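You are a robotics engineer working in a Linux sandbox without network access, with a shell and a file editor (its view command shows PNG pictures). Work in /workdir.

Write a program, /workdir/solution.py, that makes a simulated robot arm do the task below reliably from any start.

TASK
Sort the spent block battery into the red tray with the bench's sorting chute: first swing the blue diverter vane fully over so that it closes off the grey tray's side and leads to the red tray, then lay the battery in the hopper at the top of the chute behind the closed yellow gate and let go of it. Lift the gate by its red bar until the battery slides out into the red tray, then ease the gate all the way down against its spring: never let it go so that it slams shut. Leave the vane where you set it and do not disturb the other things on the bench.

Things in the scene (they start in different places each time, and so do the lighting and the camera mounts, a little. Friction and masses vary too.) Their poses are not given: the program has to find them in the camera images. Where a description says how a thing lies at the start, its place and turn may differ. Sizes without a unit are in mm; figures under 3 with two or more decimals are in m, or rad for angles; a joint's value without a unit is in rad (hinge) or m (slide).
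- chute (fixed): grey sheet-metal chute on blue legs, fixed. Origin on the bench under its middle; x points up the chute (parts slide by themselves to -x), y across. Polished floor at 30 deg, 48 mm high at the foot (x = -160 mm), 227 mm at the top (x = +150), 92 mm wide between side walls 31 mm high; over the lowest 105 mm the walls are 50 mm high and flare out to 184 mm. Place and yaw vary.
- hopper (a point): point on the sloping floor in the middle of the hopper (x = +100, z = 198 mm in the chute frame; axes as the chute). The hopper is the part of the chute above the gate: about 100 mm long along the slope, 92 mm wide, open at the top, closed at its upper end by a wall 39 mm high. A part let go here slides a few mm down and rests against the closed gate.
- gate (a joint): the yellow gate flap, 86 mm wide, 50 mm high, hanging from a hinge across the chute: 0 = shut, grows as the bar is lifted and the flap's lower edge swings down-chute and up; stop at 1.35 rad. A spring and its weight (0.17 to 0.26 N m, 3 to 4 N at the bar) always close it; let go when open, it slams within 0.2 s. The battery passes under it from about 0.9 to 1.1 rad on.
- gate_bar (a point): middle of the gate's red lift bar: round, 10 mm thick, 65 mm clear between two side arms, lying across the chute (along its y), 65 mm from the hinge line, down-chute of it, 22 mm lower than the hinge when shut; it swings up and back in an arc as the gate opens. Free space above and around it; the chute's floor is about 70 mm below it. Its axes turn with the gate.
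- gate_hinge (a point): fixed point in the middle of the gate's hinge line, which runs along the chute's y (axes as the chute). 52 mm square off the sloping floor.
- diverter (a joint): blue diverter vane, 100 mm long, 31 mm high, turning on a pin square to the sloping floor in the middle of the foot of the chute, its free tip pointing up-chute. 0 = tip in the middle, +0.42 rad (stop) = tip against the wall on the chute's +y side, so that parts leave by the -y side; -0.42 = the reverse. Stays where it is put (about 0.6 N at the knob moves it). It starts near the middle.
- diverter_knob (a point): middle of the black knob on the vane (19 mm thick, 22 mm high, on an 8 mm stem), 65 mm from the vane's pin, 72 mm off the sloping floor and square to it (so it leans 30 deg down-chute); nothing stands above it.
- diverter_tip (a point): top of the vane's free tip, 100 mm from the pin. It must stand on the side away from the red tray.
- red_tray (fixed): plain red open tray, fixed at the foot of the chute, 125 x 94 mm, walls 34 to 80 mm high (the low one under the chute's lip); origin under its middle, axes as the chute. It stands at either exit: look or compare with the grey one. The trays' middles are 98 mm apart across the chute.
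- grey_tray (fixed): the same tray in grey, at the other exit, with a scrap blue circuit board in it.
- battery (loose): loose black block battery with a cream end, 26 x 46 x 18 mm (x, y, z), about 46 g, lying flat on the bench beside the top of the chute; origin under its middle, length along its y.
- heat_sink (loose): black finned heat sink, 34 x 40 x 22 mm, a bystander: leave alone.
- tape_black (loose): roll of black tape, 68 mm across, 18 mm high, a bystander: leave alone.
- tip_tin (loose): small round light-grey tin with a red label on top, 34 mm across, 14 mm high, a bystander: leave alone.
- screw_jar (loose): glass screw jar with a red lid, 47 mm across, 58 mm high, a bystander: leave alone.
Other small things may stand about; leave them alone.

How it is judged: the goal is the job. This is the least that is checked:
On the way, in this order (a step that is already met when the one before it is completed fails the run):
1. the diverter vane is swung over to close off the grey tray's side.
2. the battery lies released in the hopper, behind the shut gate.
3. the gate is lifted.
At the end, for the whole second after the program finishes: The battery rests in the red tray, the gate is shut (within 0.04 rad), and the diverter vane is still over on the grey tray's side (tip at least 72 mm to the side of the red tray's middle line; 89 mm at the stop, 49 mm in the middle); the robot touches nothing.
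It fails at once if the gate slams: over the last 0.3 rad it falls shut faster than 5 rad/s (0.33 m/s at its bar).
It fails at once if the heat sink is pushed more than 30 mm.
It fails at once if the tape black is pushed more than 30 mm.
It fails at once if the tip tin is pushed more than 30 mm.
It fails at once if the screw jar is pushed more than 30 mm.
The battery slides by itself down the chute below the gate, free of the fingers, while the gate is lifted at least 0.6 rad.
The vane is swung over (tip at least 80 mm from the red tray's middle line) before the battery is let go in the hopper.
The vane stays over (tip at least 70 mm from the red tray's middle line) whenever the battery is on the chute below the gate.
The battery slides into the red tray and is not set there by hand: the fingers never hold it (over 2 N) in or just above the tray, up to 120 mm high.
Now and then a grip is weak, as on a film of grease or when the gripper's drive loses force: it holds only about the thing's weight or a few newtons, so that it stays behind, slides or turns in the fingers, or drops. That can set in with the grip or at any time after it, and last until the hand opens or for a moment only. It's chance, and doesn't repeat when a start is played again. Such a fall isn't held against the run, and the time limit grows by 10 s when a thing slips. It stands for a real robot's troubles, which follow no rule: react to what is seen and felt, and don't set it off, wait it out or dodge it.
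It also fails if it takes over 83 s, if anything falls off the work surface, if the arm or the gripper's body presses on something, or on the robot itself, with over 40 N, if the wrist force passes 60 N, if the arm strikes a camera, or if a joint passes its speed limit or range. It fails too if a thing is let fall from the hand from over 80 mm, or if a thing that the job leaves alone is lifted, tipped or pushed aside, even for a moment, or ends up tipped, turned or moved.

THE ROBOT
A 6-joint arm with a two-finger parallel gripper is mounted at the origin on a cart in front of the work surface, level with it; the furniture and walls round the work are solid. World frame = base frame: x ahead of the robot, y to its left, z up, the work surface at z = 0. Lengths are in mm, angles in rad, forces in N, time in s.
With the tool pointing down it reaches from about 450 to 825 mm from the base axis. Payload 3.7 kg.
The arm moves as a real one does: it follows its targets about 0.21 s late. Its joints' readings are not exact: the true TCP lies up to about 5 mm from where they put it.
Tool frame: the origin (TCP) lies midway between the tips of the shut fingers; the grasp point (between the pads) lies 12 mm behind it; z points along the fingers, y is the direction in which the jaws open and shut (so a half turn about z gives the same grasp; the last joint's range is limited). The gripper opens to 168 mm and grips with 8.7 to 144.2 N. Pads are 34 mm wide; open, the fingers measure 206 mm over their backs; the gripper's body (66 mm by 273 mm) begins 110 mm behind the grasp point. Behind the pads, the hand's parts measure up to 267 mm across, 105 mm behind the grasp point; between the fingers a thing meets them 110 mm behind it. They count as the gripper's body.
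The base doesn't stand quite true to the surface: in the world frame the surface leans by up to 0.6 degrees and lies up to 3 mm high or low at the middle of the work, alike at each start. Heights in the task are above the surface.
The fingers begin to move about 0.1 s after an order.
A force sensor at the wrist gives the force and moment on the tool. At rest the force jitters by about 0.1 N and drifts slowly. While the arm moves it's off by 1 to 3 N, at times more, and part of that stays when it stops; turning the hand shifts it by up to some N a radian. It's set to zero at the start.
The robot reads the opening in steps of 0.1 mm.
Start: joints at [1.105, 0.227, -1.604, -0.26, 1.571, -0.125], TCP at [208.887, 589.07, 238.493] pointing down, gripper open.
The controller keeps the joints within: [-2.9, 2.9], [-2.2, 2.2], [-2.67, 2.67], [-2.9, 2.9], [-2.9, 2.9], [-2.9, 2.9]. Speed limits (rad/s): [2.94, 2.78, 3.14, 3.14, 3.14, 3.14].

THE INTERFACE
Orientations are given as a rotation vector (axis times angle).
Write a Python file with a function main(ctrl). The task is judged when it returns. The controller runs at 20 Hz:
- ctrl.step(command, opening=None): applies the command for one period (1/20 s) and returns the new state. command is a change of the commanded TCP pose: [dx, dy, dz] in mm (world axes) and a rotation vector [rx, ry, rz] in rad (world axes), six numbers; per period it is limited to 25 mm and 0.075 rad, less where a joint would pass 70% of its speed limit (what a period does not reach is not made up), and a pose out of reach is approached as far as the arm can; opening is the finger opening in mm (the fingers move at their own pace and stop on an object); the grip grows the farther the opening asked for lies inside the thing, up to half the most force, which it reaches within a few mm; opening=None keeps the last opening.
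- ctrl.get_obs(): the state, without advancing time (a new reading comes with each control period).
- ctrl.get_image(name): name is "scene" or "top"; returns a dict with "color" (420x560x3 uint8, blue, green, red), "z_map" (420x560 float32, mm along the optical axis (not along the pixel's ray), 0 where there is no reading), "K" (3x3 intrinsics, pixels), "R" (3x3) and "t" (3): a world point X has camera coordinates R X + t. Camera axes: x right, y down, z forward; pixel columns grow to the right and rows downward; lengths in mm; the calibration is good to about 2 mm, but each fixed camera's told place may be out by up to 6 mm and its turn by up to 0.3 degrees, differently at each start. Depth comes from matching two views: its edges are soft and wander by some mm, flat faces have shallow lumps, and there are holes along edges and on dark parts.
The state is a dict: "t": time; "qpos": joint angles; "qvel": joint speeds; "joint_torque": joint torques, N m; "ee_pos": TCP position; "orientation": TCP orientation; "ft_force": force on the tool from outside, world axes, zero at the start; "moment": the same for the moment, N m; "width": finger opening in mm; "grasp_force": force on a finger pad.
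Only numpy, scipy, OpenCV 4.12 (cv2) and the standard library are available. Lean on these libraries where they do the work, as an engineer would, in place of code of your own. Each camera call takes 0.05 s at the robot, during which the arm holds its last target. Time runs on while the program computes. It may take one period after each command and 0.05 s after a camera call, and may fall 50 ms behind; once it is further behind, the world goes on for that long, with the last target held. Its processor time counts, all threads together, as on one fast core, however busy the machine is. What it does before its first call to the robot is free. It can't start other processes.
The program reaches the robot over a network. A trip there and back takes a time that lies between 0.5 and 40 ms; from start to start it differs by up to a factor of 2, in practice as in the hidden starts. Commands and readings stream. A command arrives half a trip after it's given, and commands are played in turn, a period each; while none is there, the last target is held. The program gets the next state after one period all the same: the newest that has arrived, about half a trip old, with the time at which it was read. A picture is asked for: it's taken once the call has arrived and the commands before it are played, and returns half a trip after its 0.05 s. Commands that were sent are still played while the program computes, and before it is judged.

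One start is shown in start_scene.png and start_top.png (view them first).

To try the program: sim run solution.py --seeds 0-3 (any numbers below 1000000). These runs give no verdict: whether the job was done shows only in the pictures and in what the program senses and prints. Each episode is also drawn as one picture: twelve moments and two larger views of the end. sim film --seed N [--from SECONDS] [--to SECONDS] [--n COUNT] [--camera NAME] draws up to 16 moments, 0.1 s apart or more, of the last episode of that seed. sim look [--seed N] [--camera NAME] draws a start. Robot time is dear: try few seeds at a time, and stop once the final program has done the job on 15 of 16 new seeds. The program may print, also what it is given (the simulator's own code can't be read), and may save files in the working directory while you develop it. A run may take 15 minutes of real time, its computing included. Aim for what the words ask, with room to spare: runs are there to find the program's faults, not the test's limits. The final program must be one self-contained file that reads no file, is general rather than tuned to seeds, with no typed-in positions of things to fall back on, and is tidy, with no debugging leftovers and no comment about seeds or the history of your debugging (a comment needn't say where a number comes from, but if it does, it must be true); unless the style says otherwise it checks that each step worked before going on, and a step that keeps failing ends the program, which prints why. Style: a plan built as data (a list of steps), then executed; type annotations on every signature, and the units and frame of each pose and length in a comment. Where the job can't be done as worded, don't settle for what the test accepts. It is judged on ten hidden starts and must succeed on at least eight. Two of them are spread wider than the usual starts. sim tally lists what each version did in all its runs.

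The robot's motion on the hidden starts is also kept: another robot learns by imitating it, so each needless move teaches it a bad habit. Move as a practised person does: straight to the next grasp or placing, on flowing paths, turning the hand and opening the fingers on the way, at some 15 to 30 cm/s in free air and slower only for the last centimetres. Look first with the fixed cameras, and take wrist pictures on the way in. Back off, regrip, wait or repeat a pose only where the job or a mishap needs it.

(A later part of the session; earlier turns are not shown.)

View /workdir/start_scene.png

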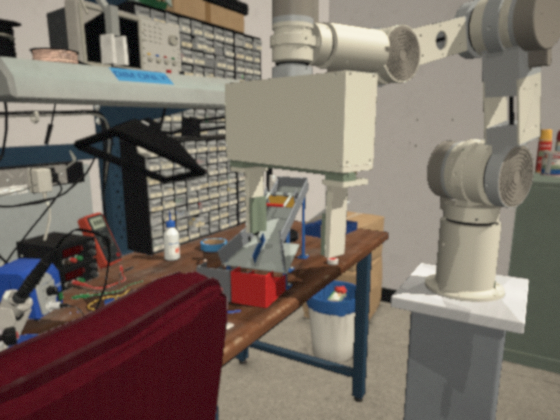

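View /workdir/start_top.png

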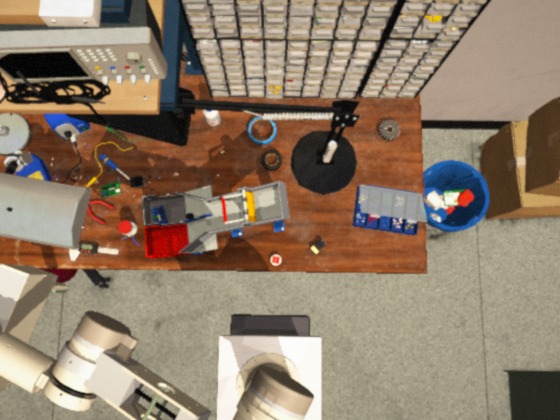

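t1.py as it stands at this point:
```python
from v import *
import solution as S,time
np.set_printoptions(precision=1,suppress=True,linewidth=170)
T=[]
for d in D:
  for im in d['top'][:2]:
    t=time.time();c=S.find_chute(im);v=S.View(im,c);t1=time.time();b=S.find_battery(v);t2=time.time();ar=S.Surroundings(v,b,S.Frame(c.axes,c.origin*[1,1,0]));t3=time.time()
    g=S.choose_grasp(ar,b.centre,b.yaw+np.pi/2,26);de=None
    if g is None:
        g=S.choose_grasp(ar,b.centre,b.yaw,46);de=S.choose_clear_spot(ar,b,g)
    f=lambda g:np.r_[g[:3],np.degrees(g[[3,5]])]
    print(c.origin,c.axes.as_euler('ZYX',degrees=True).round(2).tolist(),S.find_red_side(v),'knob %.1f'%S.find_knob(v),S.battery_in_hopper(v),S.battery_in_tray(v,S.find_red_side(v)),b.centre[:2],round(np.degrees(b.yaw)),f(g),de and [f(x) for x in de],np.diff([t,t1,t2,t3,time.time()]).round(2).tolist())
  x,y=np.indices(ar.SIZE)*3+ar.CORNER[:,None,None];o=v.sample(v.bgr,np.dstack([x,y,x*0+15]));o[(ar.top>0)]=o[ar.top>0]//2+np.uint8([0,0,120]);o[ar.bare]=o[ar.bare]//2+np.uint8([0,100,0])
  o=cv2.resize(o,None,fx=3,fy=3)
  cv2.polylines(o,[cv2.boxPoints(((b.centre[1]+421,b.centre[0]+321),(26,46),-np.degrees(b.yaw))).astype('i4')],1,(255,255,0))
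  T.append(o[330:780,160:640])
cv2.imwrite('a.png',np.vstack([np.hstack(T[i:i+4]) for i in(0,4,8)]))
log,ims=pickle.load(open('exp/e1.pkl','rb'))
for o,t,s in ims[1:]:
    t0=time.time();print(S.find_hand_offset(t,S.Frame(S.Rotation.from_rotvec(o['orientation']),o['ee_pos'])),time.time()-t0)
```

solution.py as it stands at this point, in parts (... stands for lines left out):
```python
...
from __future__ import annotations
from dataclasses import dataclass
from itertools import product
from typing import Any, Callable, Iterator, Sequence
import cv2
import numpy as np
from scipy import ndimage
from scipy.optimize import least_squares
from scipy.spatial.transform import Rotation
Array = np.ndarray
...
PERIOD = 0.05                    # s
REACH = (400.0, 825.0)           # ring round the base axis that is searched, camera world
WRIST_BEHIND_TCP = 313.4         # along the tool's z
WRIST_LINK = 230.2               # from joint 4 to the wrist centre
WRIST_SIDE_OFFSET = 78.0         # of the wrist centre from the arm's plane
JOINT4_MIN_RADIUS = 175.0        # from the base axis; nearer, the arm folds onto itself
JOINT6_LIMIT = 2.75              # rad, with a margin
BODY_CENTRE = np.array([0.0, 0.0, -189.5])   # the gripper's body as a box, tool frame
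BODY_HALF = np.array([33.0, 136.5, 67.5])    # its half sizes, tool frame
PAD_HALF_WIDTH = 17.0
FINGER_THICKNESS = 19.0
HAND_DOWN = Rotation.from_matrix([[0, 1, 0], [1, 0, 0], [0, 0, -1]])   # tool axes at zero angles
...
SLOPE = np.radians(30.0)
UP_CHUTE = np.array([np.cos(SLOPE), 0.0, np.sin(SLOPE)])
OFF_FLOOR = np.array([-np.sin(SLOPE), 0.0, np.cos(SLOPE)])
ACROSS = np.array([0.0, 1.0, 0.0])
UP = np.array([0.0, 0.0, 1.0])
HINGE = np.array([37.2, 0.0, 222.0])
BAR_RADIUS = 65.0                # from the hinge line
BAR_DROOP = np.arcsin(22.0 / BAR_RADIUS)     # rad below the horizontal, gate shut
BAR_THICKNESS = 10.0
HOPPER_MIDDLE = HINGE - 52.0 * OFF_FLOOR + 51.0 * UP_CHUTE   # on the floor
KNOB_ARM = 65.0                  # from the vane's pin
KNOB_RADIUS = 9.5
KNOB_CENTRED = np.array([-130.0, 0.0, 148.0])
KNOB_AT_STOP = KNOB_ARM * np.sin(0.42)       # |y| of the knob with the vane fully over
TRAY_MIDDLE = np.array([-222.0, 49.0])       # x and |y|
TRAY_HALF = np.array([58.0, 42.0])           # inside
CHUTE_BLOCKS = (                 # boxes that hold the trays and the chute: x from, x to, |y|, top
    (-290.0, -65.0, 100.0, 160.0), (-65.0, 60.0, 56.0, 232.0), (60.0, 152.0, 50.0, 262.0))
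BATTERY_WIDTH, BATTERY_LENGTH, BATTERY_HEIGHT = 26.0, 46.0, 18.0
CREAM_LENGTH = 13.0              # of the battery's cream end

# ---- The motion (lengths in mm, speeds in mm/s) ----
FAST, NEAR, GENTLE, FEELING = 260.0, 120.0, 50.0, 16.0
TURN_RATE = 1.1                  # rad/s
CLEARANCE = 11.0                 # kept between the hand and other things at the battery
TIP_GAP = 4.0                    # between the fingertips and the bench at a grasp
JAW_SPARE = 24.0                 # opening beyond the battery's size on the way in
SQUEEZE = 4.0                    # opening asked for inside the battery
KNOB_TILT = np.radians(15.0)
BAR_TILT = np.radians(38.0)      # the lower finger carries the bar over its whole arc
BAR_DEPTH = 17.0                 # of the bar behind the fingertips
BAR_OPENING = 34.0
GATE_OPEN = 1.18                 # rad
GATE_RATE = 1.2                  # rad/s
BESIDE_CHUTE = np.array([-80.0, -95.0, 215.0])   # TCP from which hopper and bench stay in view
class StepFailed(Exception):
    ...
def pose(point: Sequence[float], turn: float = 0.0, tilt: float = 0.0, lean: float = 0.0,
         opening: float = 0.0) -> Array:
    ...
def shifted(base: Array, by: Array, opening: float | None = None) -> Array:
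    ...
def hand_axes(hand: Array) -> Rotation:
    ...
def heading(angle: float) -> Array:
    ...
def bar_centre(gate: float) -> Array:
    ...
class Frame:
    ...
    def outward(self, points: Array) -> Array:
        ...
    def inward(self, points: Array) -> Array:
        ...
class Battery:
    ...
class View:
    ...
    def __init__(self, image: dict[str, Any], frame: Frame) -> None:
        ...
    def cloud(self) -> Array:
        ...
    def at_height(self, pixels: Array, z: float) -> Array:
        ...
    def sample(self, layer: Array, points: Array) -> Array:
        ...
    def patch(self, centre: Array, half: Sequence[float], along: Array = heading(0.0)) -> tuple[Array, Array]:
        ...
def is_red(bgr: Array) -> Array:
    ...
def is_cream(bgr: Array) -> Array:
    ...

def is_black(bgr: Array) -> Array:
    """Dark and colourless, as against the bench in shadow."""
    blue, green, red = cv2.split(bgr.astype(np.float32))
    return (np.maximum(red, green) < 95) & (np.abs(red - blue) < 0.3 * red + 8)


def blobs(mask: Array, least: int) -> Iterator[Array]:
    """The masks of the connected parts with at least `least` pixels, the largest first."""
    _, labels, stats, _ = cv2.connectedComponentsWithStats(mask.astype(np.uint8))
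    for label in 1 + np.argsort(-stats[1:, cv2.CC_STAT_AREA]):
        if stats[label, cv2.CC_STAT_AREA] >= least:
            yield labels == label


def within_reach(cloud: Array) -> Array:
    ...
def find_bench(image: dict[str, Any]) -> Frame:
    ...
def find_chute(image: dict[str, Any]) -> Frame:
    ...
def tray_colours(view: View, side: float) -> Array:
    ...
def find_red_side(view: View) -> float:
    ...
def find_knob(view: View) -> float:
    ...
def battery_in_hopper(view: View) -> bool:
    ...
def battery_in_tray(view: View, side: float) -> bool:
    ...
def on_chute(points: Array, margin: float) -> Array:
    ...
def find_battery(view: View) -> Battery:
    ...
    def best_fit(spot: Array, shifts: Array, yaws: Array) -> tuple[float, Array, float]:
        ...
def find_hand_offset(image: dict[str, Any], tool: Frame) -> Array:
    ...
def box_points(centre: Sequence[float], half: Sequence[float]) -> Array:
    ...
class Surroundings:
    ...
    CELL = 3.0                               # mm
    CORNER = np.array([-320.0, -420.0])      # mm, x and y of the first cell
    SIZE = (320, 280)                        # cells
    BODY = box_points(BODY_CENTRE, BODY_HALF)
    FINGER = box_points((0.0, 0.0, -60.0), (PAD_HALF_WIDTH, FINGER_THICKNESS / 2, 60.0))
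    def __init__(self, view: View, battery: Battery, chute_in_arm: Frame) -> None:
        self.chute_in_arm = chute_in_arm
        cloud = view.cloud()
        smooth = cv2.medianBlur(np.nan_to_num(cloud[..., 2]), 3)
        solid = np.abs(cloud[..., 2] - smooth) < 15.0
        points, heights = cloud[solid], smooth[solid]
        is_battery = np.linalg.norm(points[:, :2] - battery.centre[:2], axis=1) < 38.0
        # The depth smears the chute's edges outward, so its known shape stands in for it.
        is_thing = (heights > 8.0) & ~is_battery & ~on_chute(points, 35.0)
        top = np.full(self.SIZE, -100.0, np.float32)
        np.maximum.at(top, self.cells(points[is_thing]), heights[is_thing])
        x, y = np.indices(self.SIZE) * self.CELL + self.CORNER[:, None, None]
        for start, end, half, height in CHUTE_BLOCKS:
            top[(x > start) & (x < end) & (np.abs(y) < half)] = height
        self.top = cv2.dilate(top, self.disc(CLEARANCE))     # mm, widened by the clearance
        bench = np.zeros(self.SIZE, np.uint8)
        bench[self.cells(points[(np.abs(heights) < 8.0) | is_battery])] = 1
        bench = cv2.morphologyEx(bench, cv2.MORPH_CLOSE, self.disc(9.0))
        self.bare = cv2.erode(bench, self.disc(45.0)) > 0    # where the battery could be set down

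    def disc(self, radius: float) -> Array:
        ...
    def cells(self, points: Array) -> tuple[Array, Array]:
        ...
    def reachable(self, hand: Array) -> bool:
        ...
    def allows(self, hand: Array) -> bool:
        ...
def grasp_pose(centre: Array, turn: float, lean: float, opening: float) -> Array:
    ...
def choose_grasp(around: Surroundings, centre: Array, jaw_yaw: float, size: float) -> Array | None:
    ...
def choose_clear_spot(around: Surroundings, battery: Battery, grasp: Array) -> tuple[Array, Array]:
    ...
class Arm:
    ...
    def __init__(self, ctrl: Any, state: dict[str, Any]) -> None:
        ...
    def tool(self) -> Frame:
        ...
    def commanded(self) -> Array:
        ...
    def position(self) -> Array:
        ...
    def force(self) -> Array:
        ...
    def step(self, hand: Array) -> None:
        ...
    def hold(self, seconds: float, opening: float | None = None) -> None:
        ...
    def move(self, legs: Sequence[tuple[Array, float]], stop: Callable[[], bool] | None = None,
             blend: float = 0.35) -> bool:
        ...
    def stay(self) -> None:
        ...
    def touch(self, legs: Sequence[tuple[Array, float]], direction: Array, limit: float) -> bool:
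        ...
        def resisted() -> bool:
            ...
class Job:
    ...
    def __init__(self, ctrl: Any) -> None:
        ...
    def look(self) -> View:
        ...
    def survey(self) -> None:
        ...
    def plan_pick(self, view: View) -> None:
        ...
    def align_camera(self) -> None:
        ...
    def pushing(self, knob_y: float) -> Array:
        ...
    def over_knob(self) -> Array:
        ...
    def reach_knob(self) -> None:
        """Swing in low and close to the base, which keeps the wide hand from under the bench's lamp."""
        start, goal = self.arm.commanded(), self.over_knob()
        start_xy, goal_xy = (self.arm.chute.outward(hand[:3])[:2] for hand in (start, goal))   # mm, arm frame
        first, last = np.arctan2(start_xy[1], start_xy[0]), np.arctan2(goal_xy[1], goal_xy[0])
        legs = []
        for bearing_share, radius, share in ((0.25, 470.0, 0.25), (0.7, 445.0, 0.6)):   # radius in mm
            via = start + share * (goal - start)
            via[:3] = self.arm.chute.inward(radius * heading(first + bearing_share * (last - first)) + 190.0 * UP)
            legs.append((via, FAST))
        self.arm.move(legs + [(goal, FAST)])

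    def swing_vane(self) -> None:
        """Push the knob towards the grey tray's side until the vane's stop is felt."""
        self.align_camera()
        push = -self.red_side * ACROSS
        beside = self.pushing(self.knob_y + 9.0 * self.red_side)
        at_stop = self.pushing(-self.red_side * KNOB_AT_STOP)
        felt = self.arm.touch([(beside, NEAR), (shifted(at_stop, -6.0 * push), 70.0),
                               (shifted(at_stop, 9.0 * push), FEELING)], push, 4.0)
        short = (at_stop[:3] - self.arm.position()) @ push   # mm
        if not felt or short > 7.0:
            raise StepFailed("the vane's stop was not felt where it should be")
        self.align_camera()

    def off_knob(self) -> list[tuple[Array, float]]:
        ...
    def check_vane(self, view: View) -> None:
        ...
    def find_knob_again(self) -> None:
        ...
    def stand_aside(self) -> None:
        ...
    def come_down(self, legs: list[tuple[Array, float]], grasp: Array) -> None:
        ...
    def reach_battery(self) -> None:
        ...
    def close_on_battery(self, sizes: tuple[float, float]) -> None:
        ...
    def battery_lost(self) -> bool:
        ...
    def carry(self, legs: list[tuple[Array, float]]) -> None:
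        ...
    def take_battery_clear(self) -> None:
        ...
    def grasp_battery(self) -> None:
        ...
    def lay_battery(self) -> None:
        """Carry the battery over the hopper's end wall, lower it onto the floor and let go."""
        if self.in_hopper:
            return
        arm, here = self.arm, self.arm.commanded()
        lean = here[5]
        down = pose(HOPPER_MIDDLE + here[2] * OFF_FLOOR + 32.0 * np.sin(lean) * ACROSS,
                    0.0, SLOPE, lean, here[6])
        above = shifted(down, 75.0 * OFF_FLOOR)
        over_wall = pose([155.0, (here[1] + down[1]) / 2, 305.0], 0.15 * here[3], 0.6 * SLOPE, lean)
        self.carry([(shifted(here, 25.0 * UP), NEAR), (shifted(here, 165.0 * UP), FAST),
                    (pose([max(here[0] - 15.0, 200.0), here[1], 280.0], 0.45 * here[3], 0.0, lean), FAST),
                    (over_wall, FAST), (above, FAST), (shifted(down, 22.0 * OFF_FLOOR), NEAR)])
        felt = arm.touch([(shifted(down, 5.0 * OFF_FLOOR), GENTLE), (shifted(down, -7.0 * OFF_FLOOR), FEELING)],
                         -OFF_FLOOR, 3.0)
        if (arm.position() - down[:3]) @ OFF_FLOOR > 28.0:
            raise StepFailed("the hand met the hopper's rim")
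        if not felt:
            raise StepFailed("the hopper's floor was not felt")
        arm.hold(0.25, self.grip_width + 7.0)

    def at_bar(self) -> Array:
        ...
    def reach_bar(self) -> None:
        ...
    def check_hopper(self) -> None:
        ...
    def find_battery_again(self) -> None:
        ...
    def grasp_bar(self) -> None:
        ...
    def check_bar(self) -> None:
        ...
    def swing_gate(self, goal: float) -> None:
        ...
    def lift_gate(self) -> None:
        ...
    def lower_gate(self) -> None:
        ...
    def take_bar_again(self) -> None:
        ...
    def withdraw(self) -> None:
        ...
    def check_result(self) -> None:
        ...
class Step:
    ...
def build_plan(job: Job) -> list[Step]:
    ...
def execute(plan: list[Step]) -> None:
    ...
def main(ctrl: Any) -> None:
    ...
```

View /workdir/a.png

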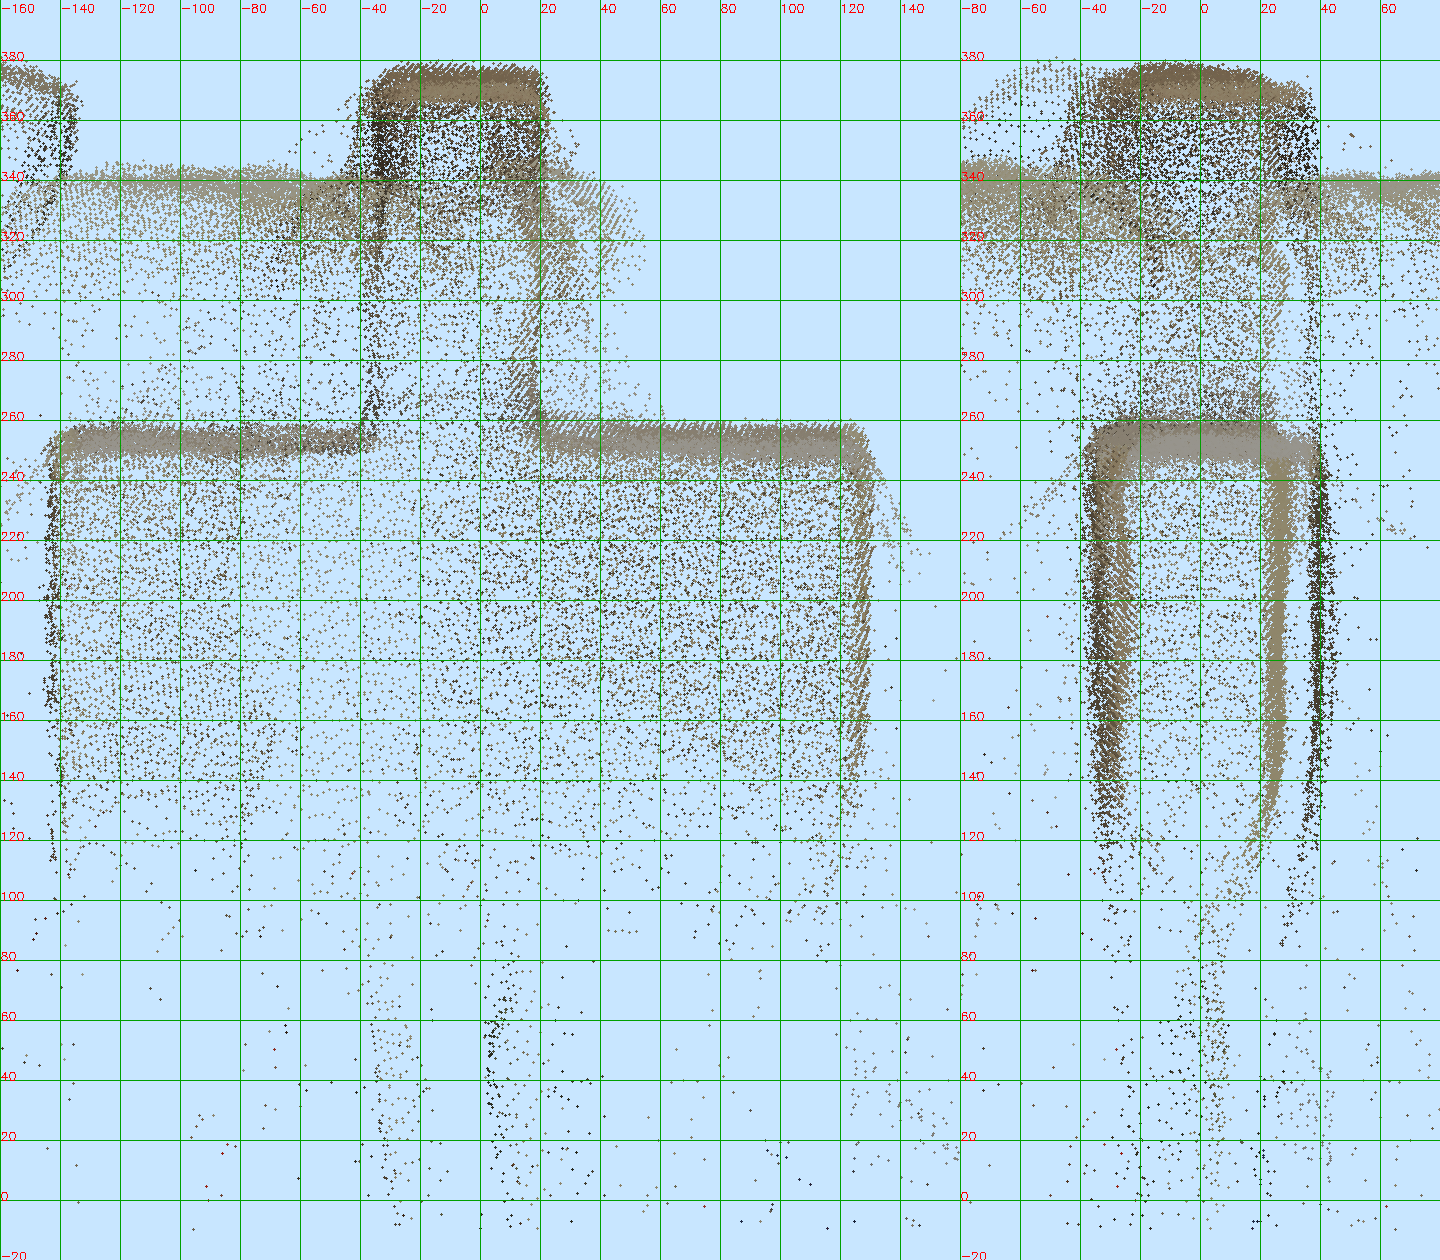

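```bash
cd /workdir; python3 - <<'E'
s=open('t1.py').read()
s=s.replace("g=S.choose_grasp(ar,b.centre,b.yaw,46);de=S.choose_clear_spot(ar,b,g)","""g=S.choose_grasp(ar,b.centre,b.yaw,46)
        try: de=S.choose_clear_spot(ar,b,g)
        except Exception as e: print('FAIL',e);g=np.zeros(7)""")
open('t1.py','w').write(s)
E
OMP_NUM_THREADS=1 python3 t1.py
```

View /workdir/a.png

```text
[497.4 -14.5   6.1] [-98.42, -0.38, 0.27] -1.0 knob -9.1 False False [211.2 -49. ] 150 [208.8 -47.3   7.   54.   10. ] None [0.05, 0.03, 0.04, 0.01]
[497.3 -14.5   6.2] [-98.4, -0.38, 0.24] -1.0 knob -9.2 False False [211.5 -48.9] 150 [209.1 -47.1   7.   54.   10. ] None [0.04, 0.02, 0.04, 0.01]
[554.3 101.4  -4.1] [-82.53, -0.2, 0.2] -1.0 knob 0.2 False False [276.1 -77.3] 94 [276.3 -71.5   9.8  -2.   20. ] None [0.04, 0.03, 0.04, 0.01]
[554.  101.5  -4.1] [-82.52, -0.16, 0.09] -1.0 knob 0.2 False False [275.5 -76.8] 94 [275.7 -71.    9.8  -2.   20. ] None [0.03, 0.03, 0.04, 0.01]
[547.4  74.4   9.1] [-96.82, -0.19, 0.34] -1.0 knob -0.6 False False [198.9 -55.9] 246 [198.9 -55.9   4.   66.    0. ] [array([218.9, -95.9,   4. ,  90. ,   0. ]), array([218.9, -95.9,   4. ,   0. ,   0. ])] [0.03, 0.02, 0.03, 0.03]
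[547.3  74.5   9. ] [-96.83, -0.18, 0.28] -1.0 knob -0.6 False False [199. -56.] 246 [199. -56.   4.  66.   0.] [array([219., -96.,   4.,  90.,   0.]), array([219., -96.,   4.,   0.,   0.])] [0.03, 0.02, 0.04, 0.03]
FAIL there is no room for the hand to grasp the battery across its width
[560.7  80.2   4.2] [-88.39, -0.58, -0.1] -1.0 knob -2.0 False False [273.2 -62. ] 340 [0. 0. 0. 0. 0.] None [0.03, 0.02, 0.04, 0.18]
[561.3  80.1   4.4] [-88.44, -0.61, 0.08] -1.0 knob -2.2 False False [273.2 -62.4] 340 [273.2 -62.4   4.   70.    0. ] None [0.03, 0.02, 0.04, 0.0]
FAIL 'NoneType' object is not subscriptable
[515.5  73.3 -10. ] [-97.18, -0.39, 0.14] -1.0 knob 1.9 False False [227.6 -38. ] 238 [0. 0. 0. 0. 0.] None [0.03, 0.02, 0.04, 0.03]
[516.1  73.4 -10.3] [-97.2, -0.32, 0.3] -1.0 knob 1.8 False False [227.3 -38.8] 240 [227.3 -38.8   4.   60.    0. ] [array([247.3, -78.8,   4. , 105. ,   0. ]), array([247.3, -78.8,   4. ,  15. ,   0. ])] [0.03, 0.02, 0.04, 0.03]
FAIL there is no room for the hand to grasp the battery across its width
[517.1  29.7  -0.6] [-94.04, -0.41, 0.18] 1.0 knob 3.0 False False [194.7 -20.2] 112 [0. 0. 0. 0. 0.] None [0.03, 0.02, 0.04, 0.06]
FAIL 'NoneType' object is not subscriptable
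[517.6  29.8  -0.8] [-94.04, -0.36, 0.34] 1.0 knob 2.8 False False [194.8 -20.3] 112 [0. 0. 0. 0. 0.] None [0.03, 0.02, 0.04, 0.03]
[510.   90.2   0.4] [-91.63, -0.49, 0.21] 1.0 knob 2.6 False False [203.1 -30.3] 18 [198.9 -31.6   8.4 108.   15. ] None [0.03, 0.03, 0.04, 0.01]
[509.6  90.2   0.3] [-91.62, -0.51, 0.11] 1.0 knob 2.4 False False [203.5 -30.7] 18 [199.3 -32.    8.4 108.   15. ] None [0.03, 0.03, 0.04, 0.01]
FAIL 'NoneType' object is not subscriptable
[480.1  43.8   6.6] [-95.95, -0.26, 0.55] 1.0 knob -3.4 False False [227.4 -11.2] 346 [0. 0. 0. 0. 0.] None [0.04, 0.03, 0.04, 0.03]
[479.8  43.7   6.7] [-95.91, -0.29, 0.47] 1.0 knob -3.4 False False [227.7 -11.1] 346 [227.7 -11.1   4.   76.    0. ] None [0.03, 0.02, 0.04, 0.0]
[514.2  91.1  -1.8] [-97.68, -0.25, 0.25] 1.0 knob -5.3 False False [205.5 -33.3] 244 [204.1 -32.7   5.5  64.    5. ] [array([244. , -73.7,   5.5, 105. ,   5. ]), array([245.5, -73.3,   4. ,  15. ,   0. ])] [0.03, 0.03, 0.04, 0.03]
[513.9  91.1  -1.9] [-97.65, -0.27, 0.15] 1.0 knob -5.1 False False [206.  -32.9] 246 [204.7 -32.3   5.5  66.    5. ] [array([244.6, -73.3,   5.5, 105. ,   5. ]), array([246. , -72.9,   4. ,  15. ,   0. ])] [0.03, 0.03, 0.04, 0.03]
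[561.2 100.1   7.7] [-84.96, -0.42, 0.33] 1.0 knob 2.4 False False [ 240.3 -147. ] 330 [ 240.3 -147.     4.    60.     0. ] None [0.04, 0.02, 0.04, 0.0]
[561.1 100.1   8. ] [-84.98, -0.42, 0.32] 1.0 knob 2.4 False False [ 240.4 -146.7] 330 [ 240.4 -146.7    4.    60.     0. ] None [0.03, 0.03, 0.04, 0.0]
[543.8  61.2  -4.7] [-96.42, -0.1, 0.24] -1.0 knob -0.6 False False [215.3 -36.6] 262 [215.3 -36.6   4.   82.    0. ] [array([215.3, -96.6,   4. ,  90. ,   0. ]), array([215.3, -96.6,   4. ,   0. ,   0. ])] [0.04, 0.02, 0.04, 0.03]
[544.   61.3  -4.8] [-96.45, -0.06, 0.31] -1.0 knob -1.1 False False [214.9 -37.6] 264 [214.9 -37.6   4.   84.    0. ] [array([214.9, -97.6,   4. ,  90. ,   0. ]), array([214.9, -97.6,   4. ,   0. ,   0. ])] [0.03, 0.03, 0.04, 0.03]
[540.7 103.7  -3.8] [-94.22, -0.37, 0.03] 1.0 knob -10.4 False False [319.7 -12.3] 256 [319.7 -12.3   4.   76.    0. ] [array([299.7,   7.7,   4. , 120. ,   0. ]), array([299.7,   7.7,   4. ,  30. ,   0. ])] [0.04, 0.02, 0.04, 0.03]
[540.4 103.7  -3.5] [-94.2, -0.37, -0.03] 1.0 knob -10.1 False False [320.  -12.4] 258 [320.  -12.4   4.   78.    0. ] [array([300. ,   7.6,   4. , 120. ,   0. ]), array([300. ,   7.6,   4. ,  30. ,   0. ])] [0.03, 0.02, 0.04, 0.03]
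[-3.1  9.7 -5.4] 0.025892972946166992
[ 1.   7.5 -3.9] 0.020952224731445312
[-1.1  7.7 -5.6] 0.021462440490722656
[-0.4  6.8 -5.9] 0.02284836769104004
[ 1.2  4.4 -7. ] 0.027061939239501953
[-4.6  5.4 -6.3] 0.02803802490234375
[ 2.4  5.6 -6.4] 0.02372908592224121
[ 2.2  6.4 -6. ] 0.020873308181762695
```

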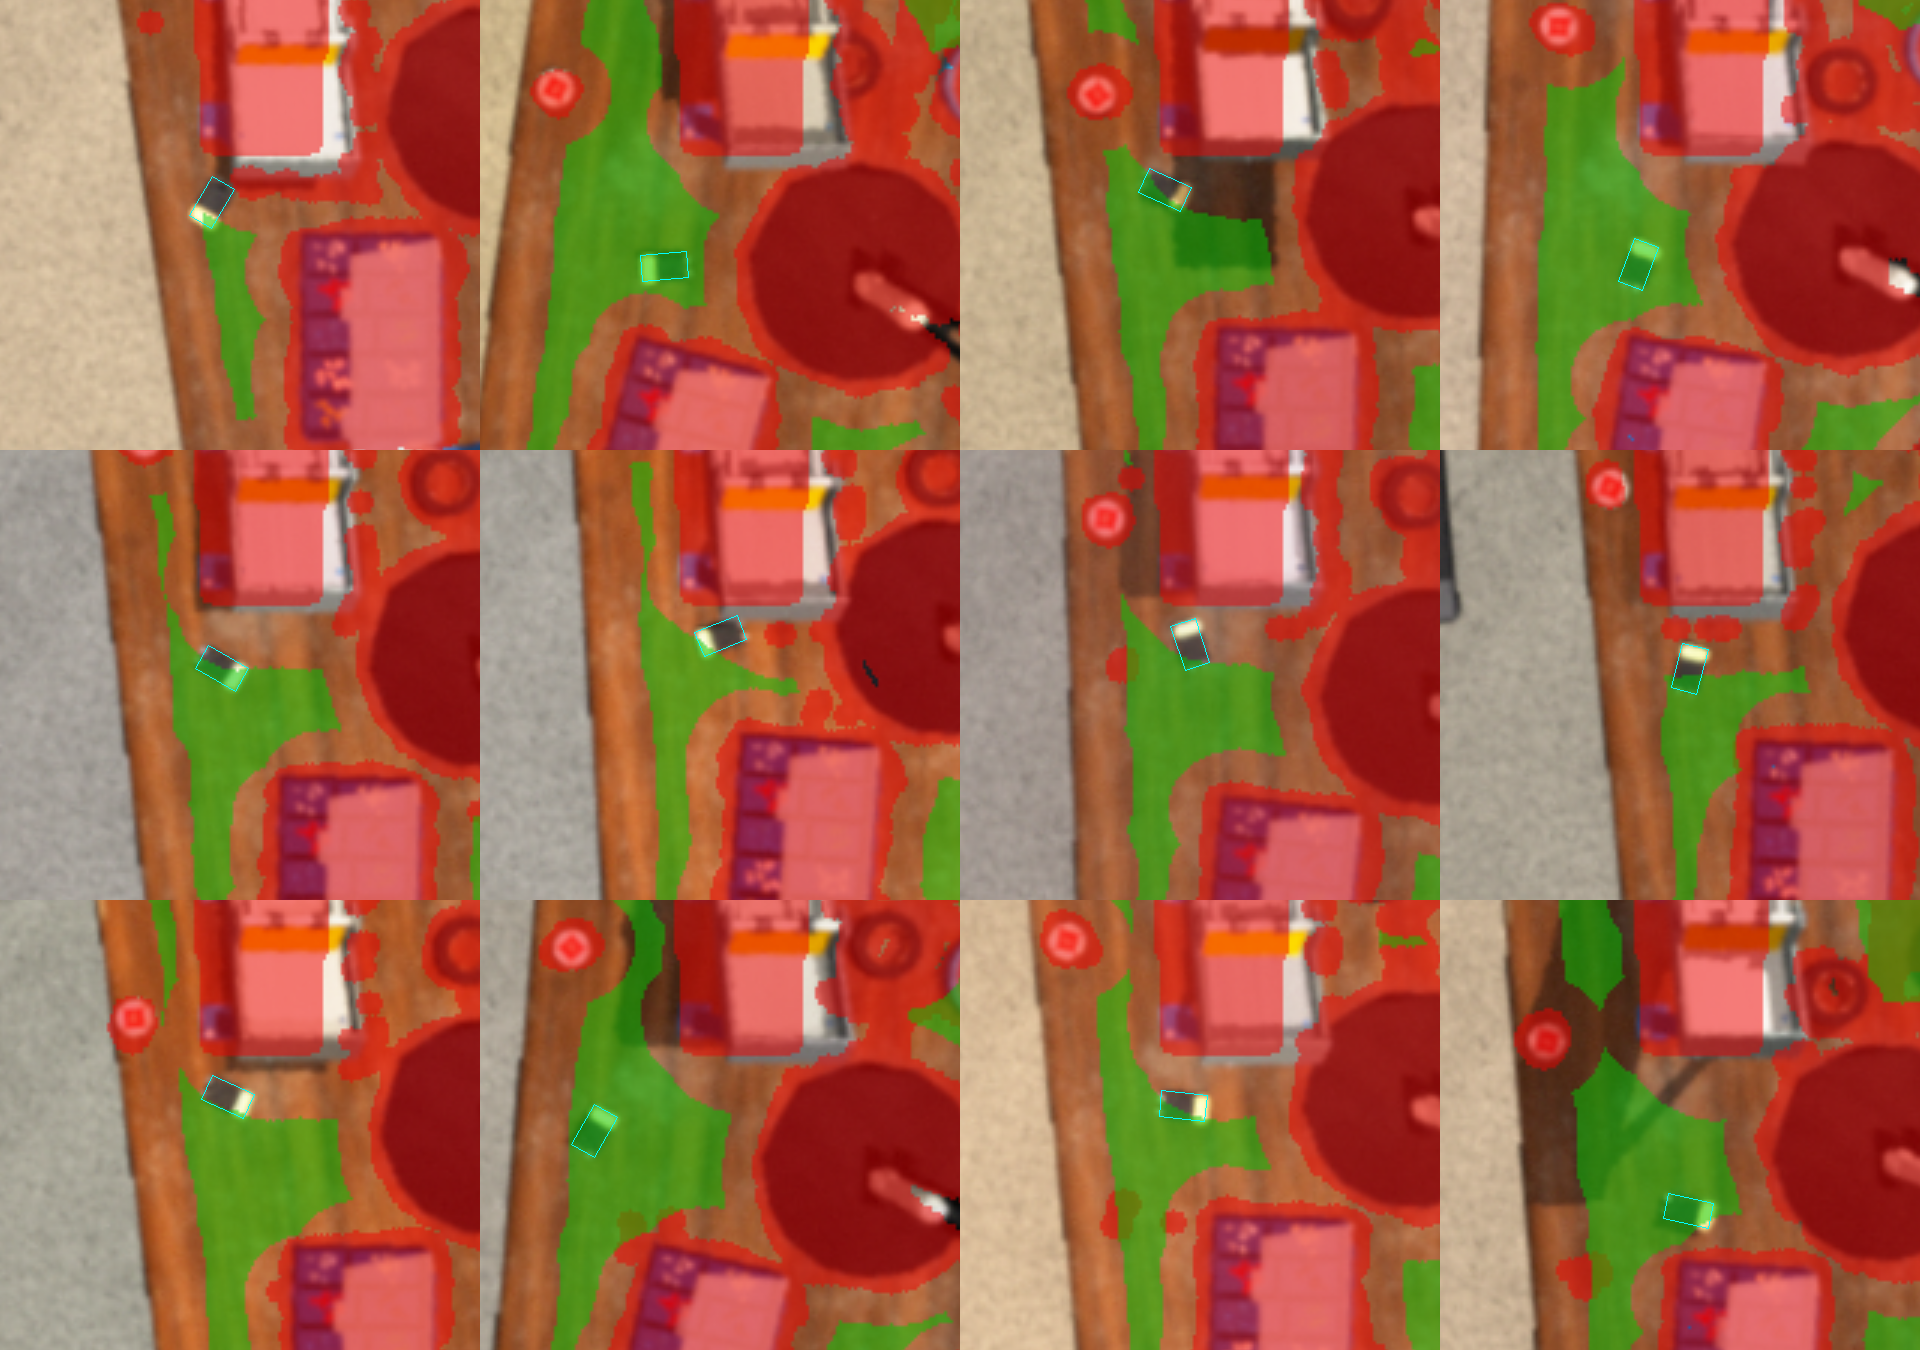

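```bash
cd /workdir; python3 - <<'E'
s=open('solution.py').read()
old=s[s.index("        solid = np.abs(cloud[..., 2] - smooth) < 15.0"):s.index("        top = np.full(self.SIZE")]
new='''        # The depth smears the chute's edges outward, so its known shape stands in for it.
        chute = ndimage.binary_dilation(on_chute(cloud, 5.0) & (smooth > 60.0), iterations=7)
        solid = (np.abs(cloud[..., 2] - smooth) < 15.0) & ~chute
        points, heights = cloud[solid], smooth[solid]
        is_battery = np.linalg.norm(points[:, :2] - battery.centre[:2], axis=1) < 38.0
        is_thing = (heights > np.where(is_wood(view.bgr)[solid], 20.0, 7.0)) & ~is_battery
'''
s=s.replace(old,new)
s=s.replace("bench[self.cells(points[(np.abs(heights) < 8.0) | is_battery])] = 1","bench[self.cells(points[(heights > -10.0) & ~is_thing])] = 1")
s=s.replace('''def blobs(''','''def is_wood(bgr: Array) -> Array:
    """The orange-brown of the bench, lit or in shadow."""
    hue, saturation, _ = cv2.split(cv2.cvtColor(bgr, cv2.COLOR_BGR2HSV))
    return (hue >= 5) & (hue < 18) & (saturation > 80)


def blobs(''')
s=s.replace("self.disc(45.0)","self.disc(39.0)")
open('solution.py','w').write(s)
E
OMP_NUM_THREADS=1 python3 t1.py | cut -c 60-
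cat > tail.py <<'E'

_main=main;_execute=execute
class Rec:
    def __init__(s,c):s.c=c;s.log=[];s.ims=[];s.name='';s.job=None
    def get_obs(s):return s.c.get_obs()
    def get_image(s,n):
        i=s.c.get_image(n);s.ims.append((s.name,s.c.get_obs(),i));return i
    def step(s,c,o=None):
        st=s.c.step(c,o);a=s.job.arm;s.log.append((s.name,st,a.target.origin,o,a.chute));return st
def main(ctrl):
    import pickle,dataclasses,traceback,os
    r=Rec(ctrl);job=r.job=Job(r)
    def wrap(n,f):
        if f is None:return None
        def g():
            s=r.name=n;f();print('%5.2f'%job.arm.state['t'],n,job.arm.position().round(1),'w',job.arm.state['width'].__round__(1),'g',round(job.arm.state['grasp_force'],1),job.arm.force().round(1), (job.chute.origin-job.arm.chute.origin).round(1) if 'vane' in n else '', (np.r_[job.grasp[:3],np.degrees(job.grasp[[3,5]])].round(),job.detour is not None,job.chute.origin.round(),job.red_side) if n.startswith('survey') or 'recover' in n else '')
        return g
    try:
        execute([dataclasses.replace(p,action=wrap(p.name,p.action),recover=wrap(p.name+' recover',p.recover)) for p in build_plan(job)]);print('DONE')
    except StepFailed as e:print('STOPPED',e)
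    finally:
        fn='/workdir/exp/r_%d_%d.pkl'%tuple(job.chute.origin[:2].round());print(fn)
        pickle.dump(([(n,s,t,o,c.axes.as_matrix(),c.origin) for n,s,t,o,c in r.log],r.ims),open(fn,'wb'))
E
cat > tr.py <<'E'
import pickle,sys,numpy as np
np.set_printoptions(precision=1,suppress=True,linewidth=170,floatmode='fixed')
log,ims=pickle.load(open(sys.argv[1],'rb'));a,b=map(float,sys.argv[2:4]);k=int(sys.argv[4]) if len(sys.argv)>4 else 1
for n,s,t,o,R,c in log[::k]:
    if a<=s['t']<=b:print('%.2f'%s['t'],n[:14],(t-c)@R,(s['ee_pos']-c)@R,'F',s['ft_force']@R,'o %.1f w %.1f g %.1f'%(o,s['width'],s['grasp_force']))
E
cat solution.py tail.py > dev.py; sim run dev.py --seeds 1
```

```text
lse False [211.2 -49. ] 150 [207.4 -46.8   8.4  60.   15. ] None [0.03, 0.02, 0.03, 0.0]
se False [211.5 -48.9] 150 [207.7 -46.7   8.4  60.   15. ] None [0.03, 0.02, 0.03, 0.0]
 False [276.1 -77.3] 94 [276.3 -71.5   9.8  -2.   20. ] None [0.03, 0.03, 0.03, 0.01]
se False [275.5 -76.8] 94 [275.7 -71.    9.8  -2.   20. ] None [0.02, 0.02, 0.03, 0.01]
lse False [198.9 -55.9] 246 [198.9 -55.9   4.   66.    0. ] [array([218.9, -95.9,   4. ,  90. ,   0. ]), array([218.9, -95.9,   4. ,   0. ,   0. ])] [0.02, 0.02, 0.03, 0.02]
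lse False [199. -56.] 246 [199. -56.   4.  66.   0.] [array([219., -96.,   4.,  90.,   0.]), array([219., -96.,   4.,   0.,   0.])] [0.02, 0.02, 0.03, 0.02]
lse False [273.2 -62. ] 340 [273.2 -62.    4.   70.    0. ] None [0.03, 0.02, 0.03, 0.0]
lse False [273.2 -62.4] 340 [273.2 -62.4   4.   70.    0. ] None [0.02, 0.02, 0.03, 0.0]
se False [227.6 -38. ] 238 [227.6 -38.    4.   58.    0. ] [array([247.6, -78. ,   4. , 105. ,   0. ]), array([247.6, -78. ,   4. ,  15. ,   0. ])] [0.02, 0.02, 0.03, 0.02]
 False [227.3 -38.8] 240 [227.3 -38.8   4.   60.    0. ] [array([247.3, -78.8,   4. , 105. ,   0. ]), array([247.3, -78.8,   4. ,  15. ,   0. ])] [0.02, 0.02, 0.03, 0.02]
oss its width
e False [194.7 -20.2] 112 [0. 0. 0. 0. 0.] None [0.03, 0.02, 0.03, 0.05]
oss its width
e False [194.8 -20.3] 112 [0. 0. 0. 0. 0.] None [0.02, 0.02, 0.03, 0.05]
e False [203.1 -30.3] 18 [198.9 -31.6   8.4 108.   15. ] None [0.03, 0.02, 0.03, 0.0]
e False [203.5 -30.7] 18 [199.3 -32.    8.4 108.   15. ] None [0.02, 0.02, 0.03, 0.0]
se False [227.4 -11.2] 346 [227.4 -11.2   4.   76.    0. ] None [0.03, 0.02, 0.03, 0.0]
se False [227.7 -11.1] 346 [227.7 -11.1   4.   76.    0. ] None [0.02, 0.02, 0.03, 0.0]
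se False [205.5 -33.3] 244 [204.1 -32.7   5.5  64.    5. ] [array([244. , -73.7,   5.5, 105. ,   5. ]), array([245.5, -73.3,   4. ,  15. ,   0. ])] [0.03, 0.02, 0.04, 0.03]
se False [206.  -32.9] 246 [204.7 -32.3   5.5  66.    5. ] [array([244.6, -73.3,   5.5, 105. ,   5. ]), array([246. , -72.9,   4. ,  15. ,   0. ])] [0.03, 0.03, 0.03, 0.02]
e False [ 240.3 -147. ] 330 [ 240.3 -147.     4.    60.     0. ] None [0.04, 0.02, 0.04, 0.0]
e False [ 240.4 -146.7] 330 [ 240.4 -146.7    4.    60.     0. ] None [0.03, 0.03, 0.04, 0.0]
se False [215.3 -36.6] 262 [215.3 -36.6   4.   82.    0. ] [array([215.3, -96.6,   4. ,  90. ,   0. ]), array([215.3, -96.6,   4. ,   0. ,   0. ])] [0.04, 0.02, 0.04, 0.03]
lse False [214.9 -37.6] 264 [214.9 -37.6   4.   84.    0. ] [array([214.9, -97.6,   4. ,  90. ,   0. ]), array([214.9, -97.6,   4. ,   0. ,   0. ])] [0.02, 0.02, 0.03, 0.02]
lse False [319.7 -12.3] 256 [319.7 -12.3   4.   76.    0. ] [array([299.7,   7.7,   4. , 120. ,   0. ]), array([299.7,   7.7,   4. ,  30. ,   0. ])] [0.03, 0.02, 0.03, 0.02]
lse False [320.  -12.4] 258 [320.  -12.4   4.   78.    0. ] [array([300. ,   7.6,   4. , 120. ,   0. ]), array([300. ,   7.6,   4. ,  30. ,   0. ])] [0.02, 0.02, 0.03, 0.02]








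seed 1: stopped at 3.83 s: the force at the wrist passed 60 N (3.83 s, 0.07 s of it while the program computed)
  peaks (forces smoothed over 0.04 s; joint_speed as a share of its limit): {'wrist_N': 61.31, 'joint_speed': 0.24}
  printed:
     0.00 survey the bench [-527.4 -278.4  240.8] w 168.0 g 0.0 [0. 0. 0.]  (array([276., -71.,  10.,  -2.,  20.]), False, array([554., 101.,  -4.]), -1.0)
     2.44 reach the knob [-150.3  -59.1  183.9] w 4.8 g 0.0 [0.7 0.1 0.1]  
    /workdir/exp/r_554_101.pkl
seed 1 drawn, picture: /workdir/pics/film_15_1.png
1 run
```

```bash
cd /workdir; python3 tr.py exp/r_554_101.pkl 2.2 4
```

View /workdir/pics/film_15_1.png

```text
2.24 reach the knob [-146.8  -51.4  183.0] [-168.5  -99.8  188.1] F [-0.9  1.2 -0.7] o 7.3 w 22.2 g 0.0
2.29 reach the knob [-144.0  -44.8  182.6] [-163.4  -88.3  187.1] F [-0.4  1.2  1.2] o 4.3 w 16.9 g 0.0
2.34 reach the knob [-142.0  -39.9  182.3] [-158.6  -77.5  186.1] F [-0.7  0.3  0.7] o 2.1 w 12.0 g 0.0
2.39 reach the knob [-140.6  -36.8  182.1] [-154.2  -67.6  185.0] F [-0.4  1.1  1.0] o 0.7 w 8.0 g 0.0
2.44 reach the knob [-140.0  -35.3  182.0] [-150.3  -59.1  183.9] F [0.7 0.1 0.1] o 0.0 w 4.8 g 0.0
2.58 swing the vane [-153.8  -45.3  180.0] [-157.5  -53.9  180.9] F [-0.5  1.1 -0.5] o 0.0 w 0.6 g 0.0
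2.62 swing the vane [-152.6  -44.8  177.9] [-156.1  -50.9  180.6] F [-0.2  0.6  0.2] o 0.0 w 0.4 g 0.0
2.67 swing the vane [-150.9  -44.1  174.8] [-155.4  -49.0  180.7] F [0.0 0.0 0.4] o 0.0 w 0.4 g 0.0
2.73 swing the vane [-148.6  -43.1  170.7] [-154.9  -47.7  180.8] F [-0.1 -0.4  0.9] o 0.0 w 0.4 g 0.0
2.77 swing the vane [-145.8  -41.9  165.6] [-154.4  -46.7  180.4] F [-0.4 -1.9 -0.1] o 0.0 w 0.4 g 0.0
2.83 swing the vane [-143.0  -40.8  160.5] [-153.6  -45.1  179.7] F [-0.7 -0.9  1.6] o 0.0 w 0.4 g 0.0
2.88 swing the vane [-140.1  -39.6  155.3] [-152.3  -43.5  177.7] F [-1.4 -0.7  1.7] o 0.0 w 0.4 g 0.0
2.92 swing the vane [-137.3  -38.4  150.2] [-150.2  -42.4  174.1] F [-0.7 -1.2  1.7] o 0.0 w 0.4 g 0.0
2.98 swing the vane [-134.7  -37.0  145.5] [-147.6  -41.6  169.2] F [-0.7 -1.7  0.5] o 0.0 w 0.4 g 0.0
3.02 swing the vane [-132.7  -35.2  141.8] [-144.7  -40.8  163.8] F [ 0.3 -0.8  0.1] o 0.0 w 0.4 g 0.0
3.08 swing the vane [-131.2  -32.8  139.2] [-141.9  -39.9  158.5] F [ 0.1 -1.1 -0.6] o 0.0 w 0.4 g 0.0
3.12 swing the vane [-130.3  -30.1  137.6] [-139.1  -38.8  153.6] F [ 0.4 -1.0  0.2] o 0.0 w 0.4 g 0.0
3.17 swing the vane [-130.0  -26.8  137.0] [-136.6  -37.5  149.2] F [ 0.4 -1.1 -0.6] o 0.0 w 0.4 g 0.0
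3.23 swing the vane [-130.0  -23.4  137.0] [-134.5  -35.7  145.5] F [ 0.1 -0.5 -1.2] o 0.0 w 0.4 g 0.0
3.27 swing the vane [-130.0  -19.9  137.0] [-132.9  -33.6  142.5] F [-0.1 -0.5 -0.7] o 0.0 w 0.4 g 0.0
3.33 swing the vane [-130.0  -16.4  137.0] [-131.6  -31.6  140.0] F [-0.1 -1.6 -1.3] o 0.0 w 0.4 g 0.0
3.38 swing the vane [-130.0  -12.9  137.0] [-130.9  -28.8  138.6] F [-0.6 -2.3 -0.9] o 0.0 w 0.4 g 0.1
3.42 swing the vane [-130.0  -10.0  137.0] [-130.7  -25.3  138.0] F [-0.5 -1.2  0.9] o 0.0 w 0.4 g 0.5
3.48 swing the vane [-130.0   -7.6  137.0] [-130.7  -21.7  137.9] F [-1.0 -1.6  0.6] o 0.0 w 0.4 g 0.5
3.52 swing the vane [-130.0   -5.7  137.0] [-130.8  -18.0  138.0] F [-1.6 -2.7 -0.9] o 0.0 w 0.4 g 0.6
3.58 swing the vane [-130.0   -4.4  137.0] [-130.9  -14.6  138.0] F [-1.5 -1.6 -0.6] o 0.0 w 0.4 g 0.5
3.62 swing the vane [-130.0   -3.6  137.0] [-130.8  -11.7  137.8] F [-1.2 -1.2 -0.7] o 0.0 w 0.4 g 0.5
3.67 swing the vane [-130.0   -2.8  137.0] [-130.7   -9.4  137.6] F [-1.4 -1.6 -0.5] o 0.0 w 0.4 g 0.5
3.73 swing the vane [-130.0   -2.0  137.0] [-130.6   -7.5  137.4] F [-2.2 -9.1  3.3] o 0.0 w 0.4 g 5.2
3.77 swing the vane [-130.6   -7.5  137.4] [-130.5   -6.8  136.9] F [ -0.8 -42.9  34.8] o 0.0 w 0.4 g 20.7
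```

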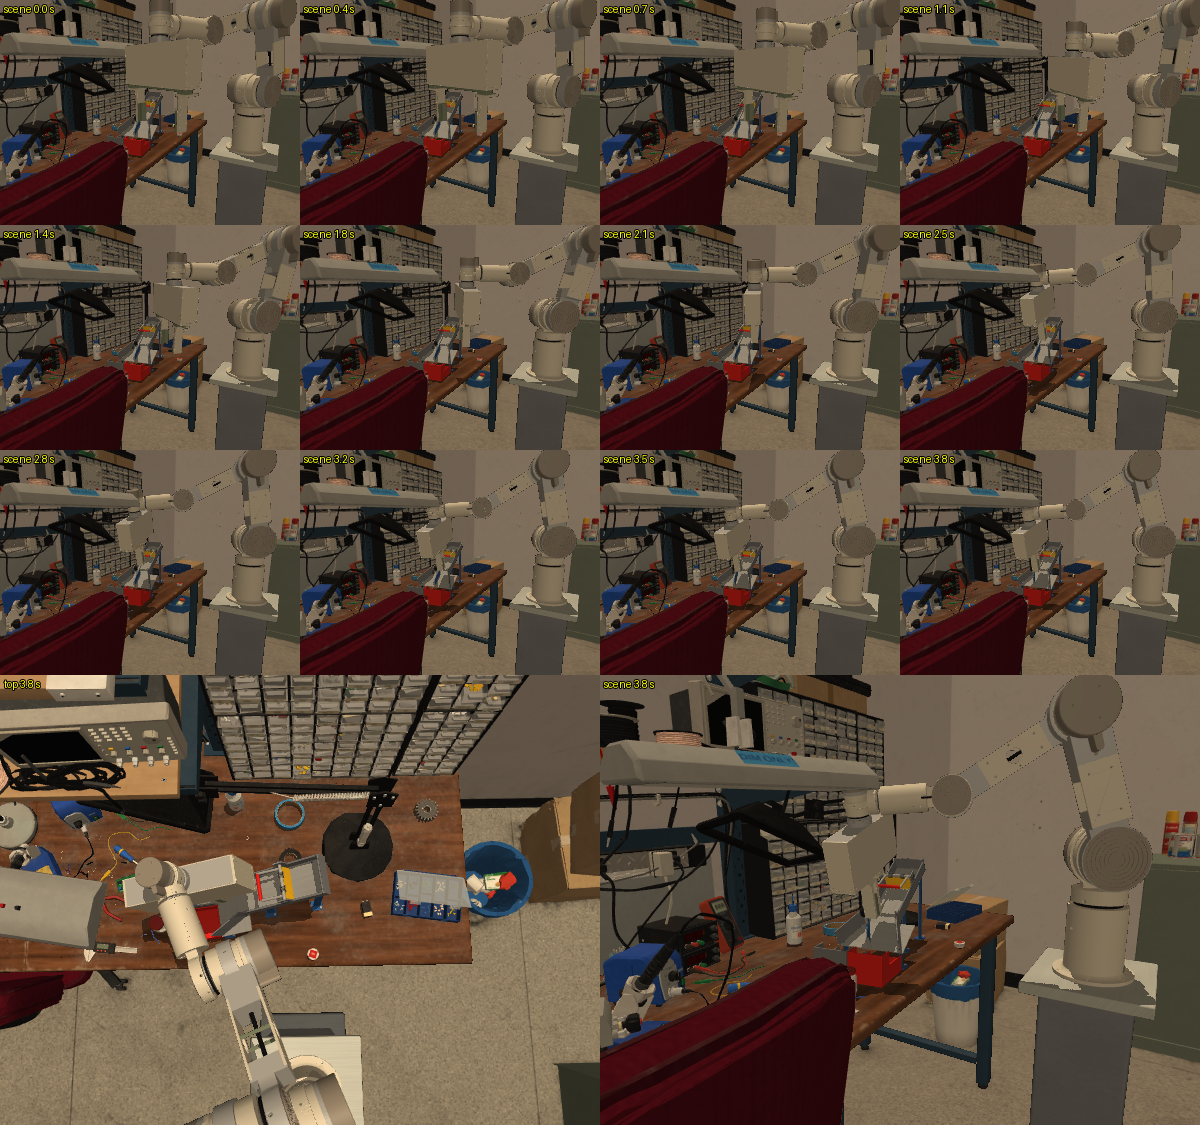

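```bash
cd /workdir; cat > m7.py <<'E'
import numpy as np,pickle
np.set_printoptions(precision=2,suppress=True,linewidth=170)
log,ims=pickle.load(open('exp/e1.pkl','rb'))
S=np.array([s[:3] for s,o in log]);X=np.array([o['ee_pos'] for s,o in log]);W=np.array([[s[6],o['width']] for s,o in log])
from scipy.optimize import nnls
for a,b in((S,X),(W[:,:1],W[:,1:])):
    dS=np.diff(a,axis=0);dX=np.diff(b,axis=0);n=12
    A=np.stack([dS[n-k:len(dS)-k].ravel() for k in range(n)],1);print(nnls(A,dX[n:].ravel()))
import solution as So
log,ims=pickle.load(open('exp/r_554_101.pkl','rb'))
print(ims[1][1]['t'],ims[1][1]['ee_pos'],ims[1][1]['qvel'],ims[1][2].keys())
E
python3 m7.py
```

```text
(array([0.  , 0.  , 0.06, 0.24, 0.27, 0.23, 0.12, 0.04, 0.  , 0.  , 0.  , 0.03]), 5.612627559947403)
(array([0.  , 0.  , 0.12, 0.7 , 0.14, 0.04, 0.  , 0.  , 0.  , 0.  , 0.  , 0.  ]), 0.9615470718841679)
2.525 [486.89 239.7  181.75] [-0.11  0.31  0.35  0.12 -0.06  0.22] dict_keys(['color', 'z_map', 'K', 'R', 't'])
```

```bash
cd /workdir; python3 - <<'E'
s=open('solution.py').read()
s=s.replace("50.0, 16.0","50.0, 6.0")
s=s.replace('''        self.arm.move(legs + [(goal, FAST)])
''','''        self.arm.move(legs + [(goal, FAST)])
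        self.arm.hold(0.25)
''')
s=s.replace("(shifted(at_stop, -6.0 * push), 70.0)","(shifted(at_stop, -10.0 * push), 70.0)")
s=s.replace("(shifted(down, 5.0 * OFF_FLOOR), GENTLE)","(shifted(down, 8.0 * OFF_FLOOR), GENTLE)")
open('solution.py','w').write(s)
E
cat solution.py tail.py > dev.py; sim run dev.py --seeds 1
```

```text
seed 1: ran (25.62 s, 0.08 s of it while the program computed)
  peaks (forces smoothed over 0.04 s; joint_speed as a share of its limit): {'wrist_N': 23.63, 'joint_speed': 0.58}
  printed:
     0.00 survey the bench [-527.4 -278.4  240.8] w 168.0 g 0.0 [0. 0. 0.]  (array([276., -71.,  10.,  -2.,  20.]), False, array([554., 101.,  -4.]), -1.0)
     2.70 reach the knob [-141.   -38.5  181.9] w 0.4 g 0.0 [ 0.3 -0.2  0.2]  
     5.81 swing the vane [-128.1    0.5  139.1] w 0.4 g 8.9 [  0.3 -19.   13.4] [-3.7  8.2 -5.2] 
     9.36 reach the battery [276.  -71.3  15.7] w 49.9 g 0.0 [ 0.1 -1.2 -0.7]  
     9.36 take the battery clear [276.  -71.3  15.7] w 49.9 g 0.0 [ 0.1 -1.2 -0.7]  
    10.11 grasp the battery [276.3 -71.1  10.8] w 25.8 g 72.1 [-0.3 -2.3  2.9]  
    15.56 lay the battery in the hopper [103.6  10.9 208.4] w 32.1 g 1.0 [-1.1 -0.8  1.3]  
    17.46 reach the bar [-14.    0.  188.4] w 34.0 g 0.0 [-0.4 -0.7  0.2]  
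    18.39 grasp the bar [-13.2   0.2 187.3] w 9.6 g 26.9 [-0.4 -5.3  3.5]  
    20.34 lift the gate [-2.300e+00 -1.000e-01  2.586e+02] w 9.6 g 26.4 [-13.9  -3.3   7.5]  
    22.77 ease the gate down [-1.920e+01  1.000e-01  1.933e+02] w 23.5 g 0.0 [-0.7 -0.6  0.5]  
    24.23 withdraw [ 20.5   0.5 310. ] w 34.0 g 0.0 [ 1.2 -1.   1. ]  
    DONE
    /workdir/exp/r_554_101.pkl
seed 1 drawn, picture: /workdir/pics/film_16_1.png
1 run
```

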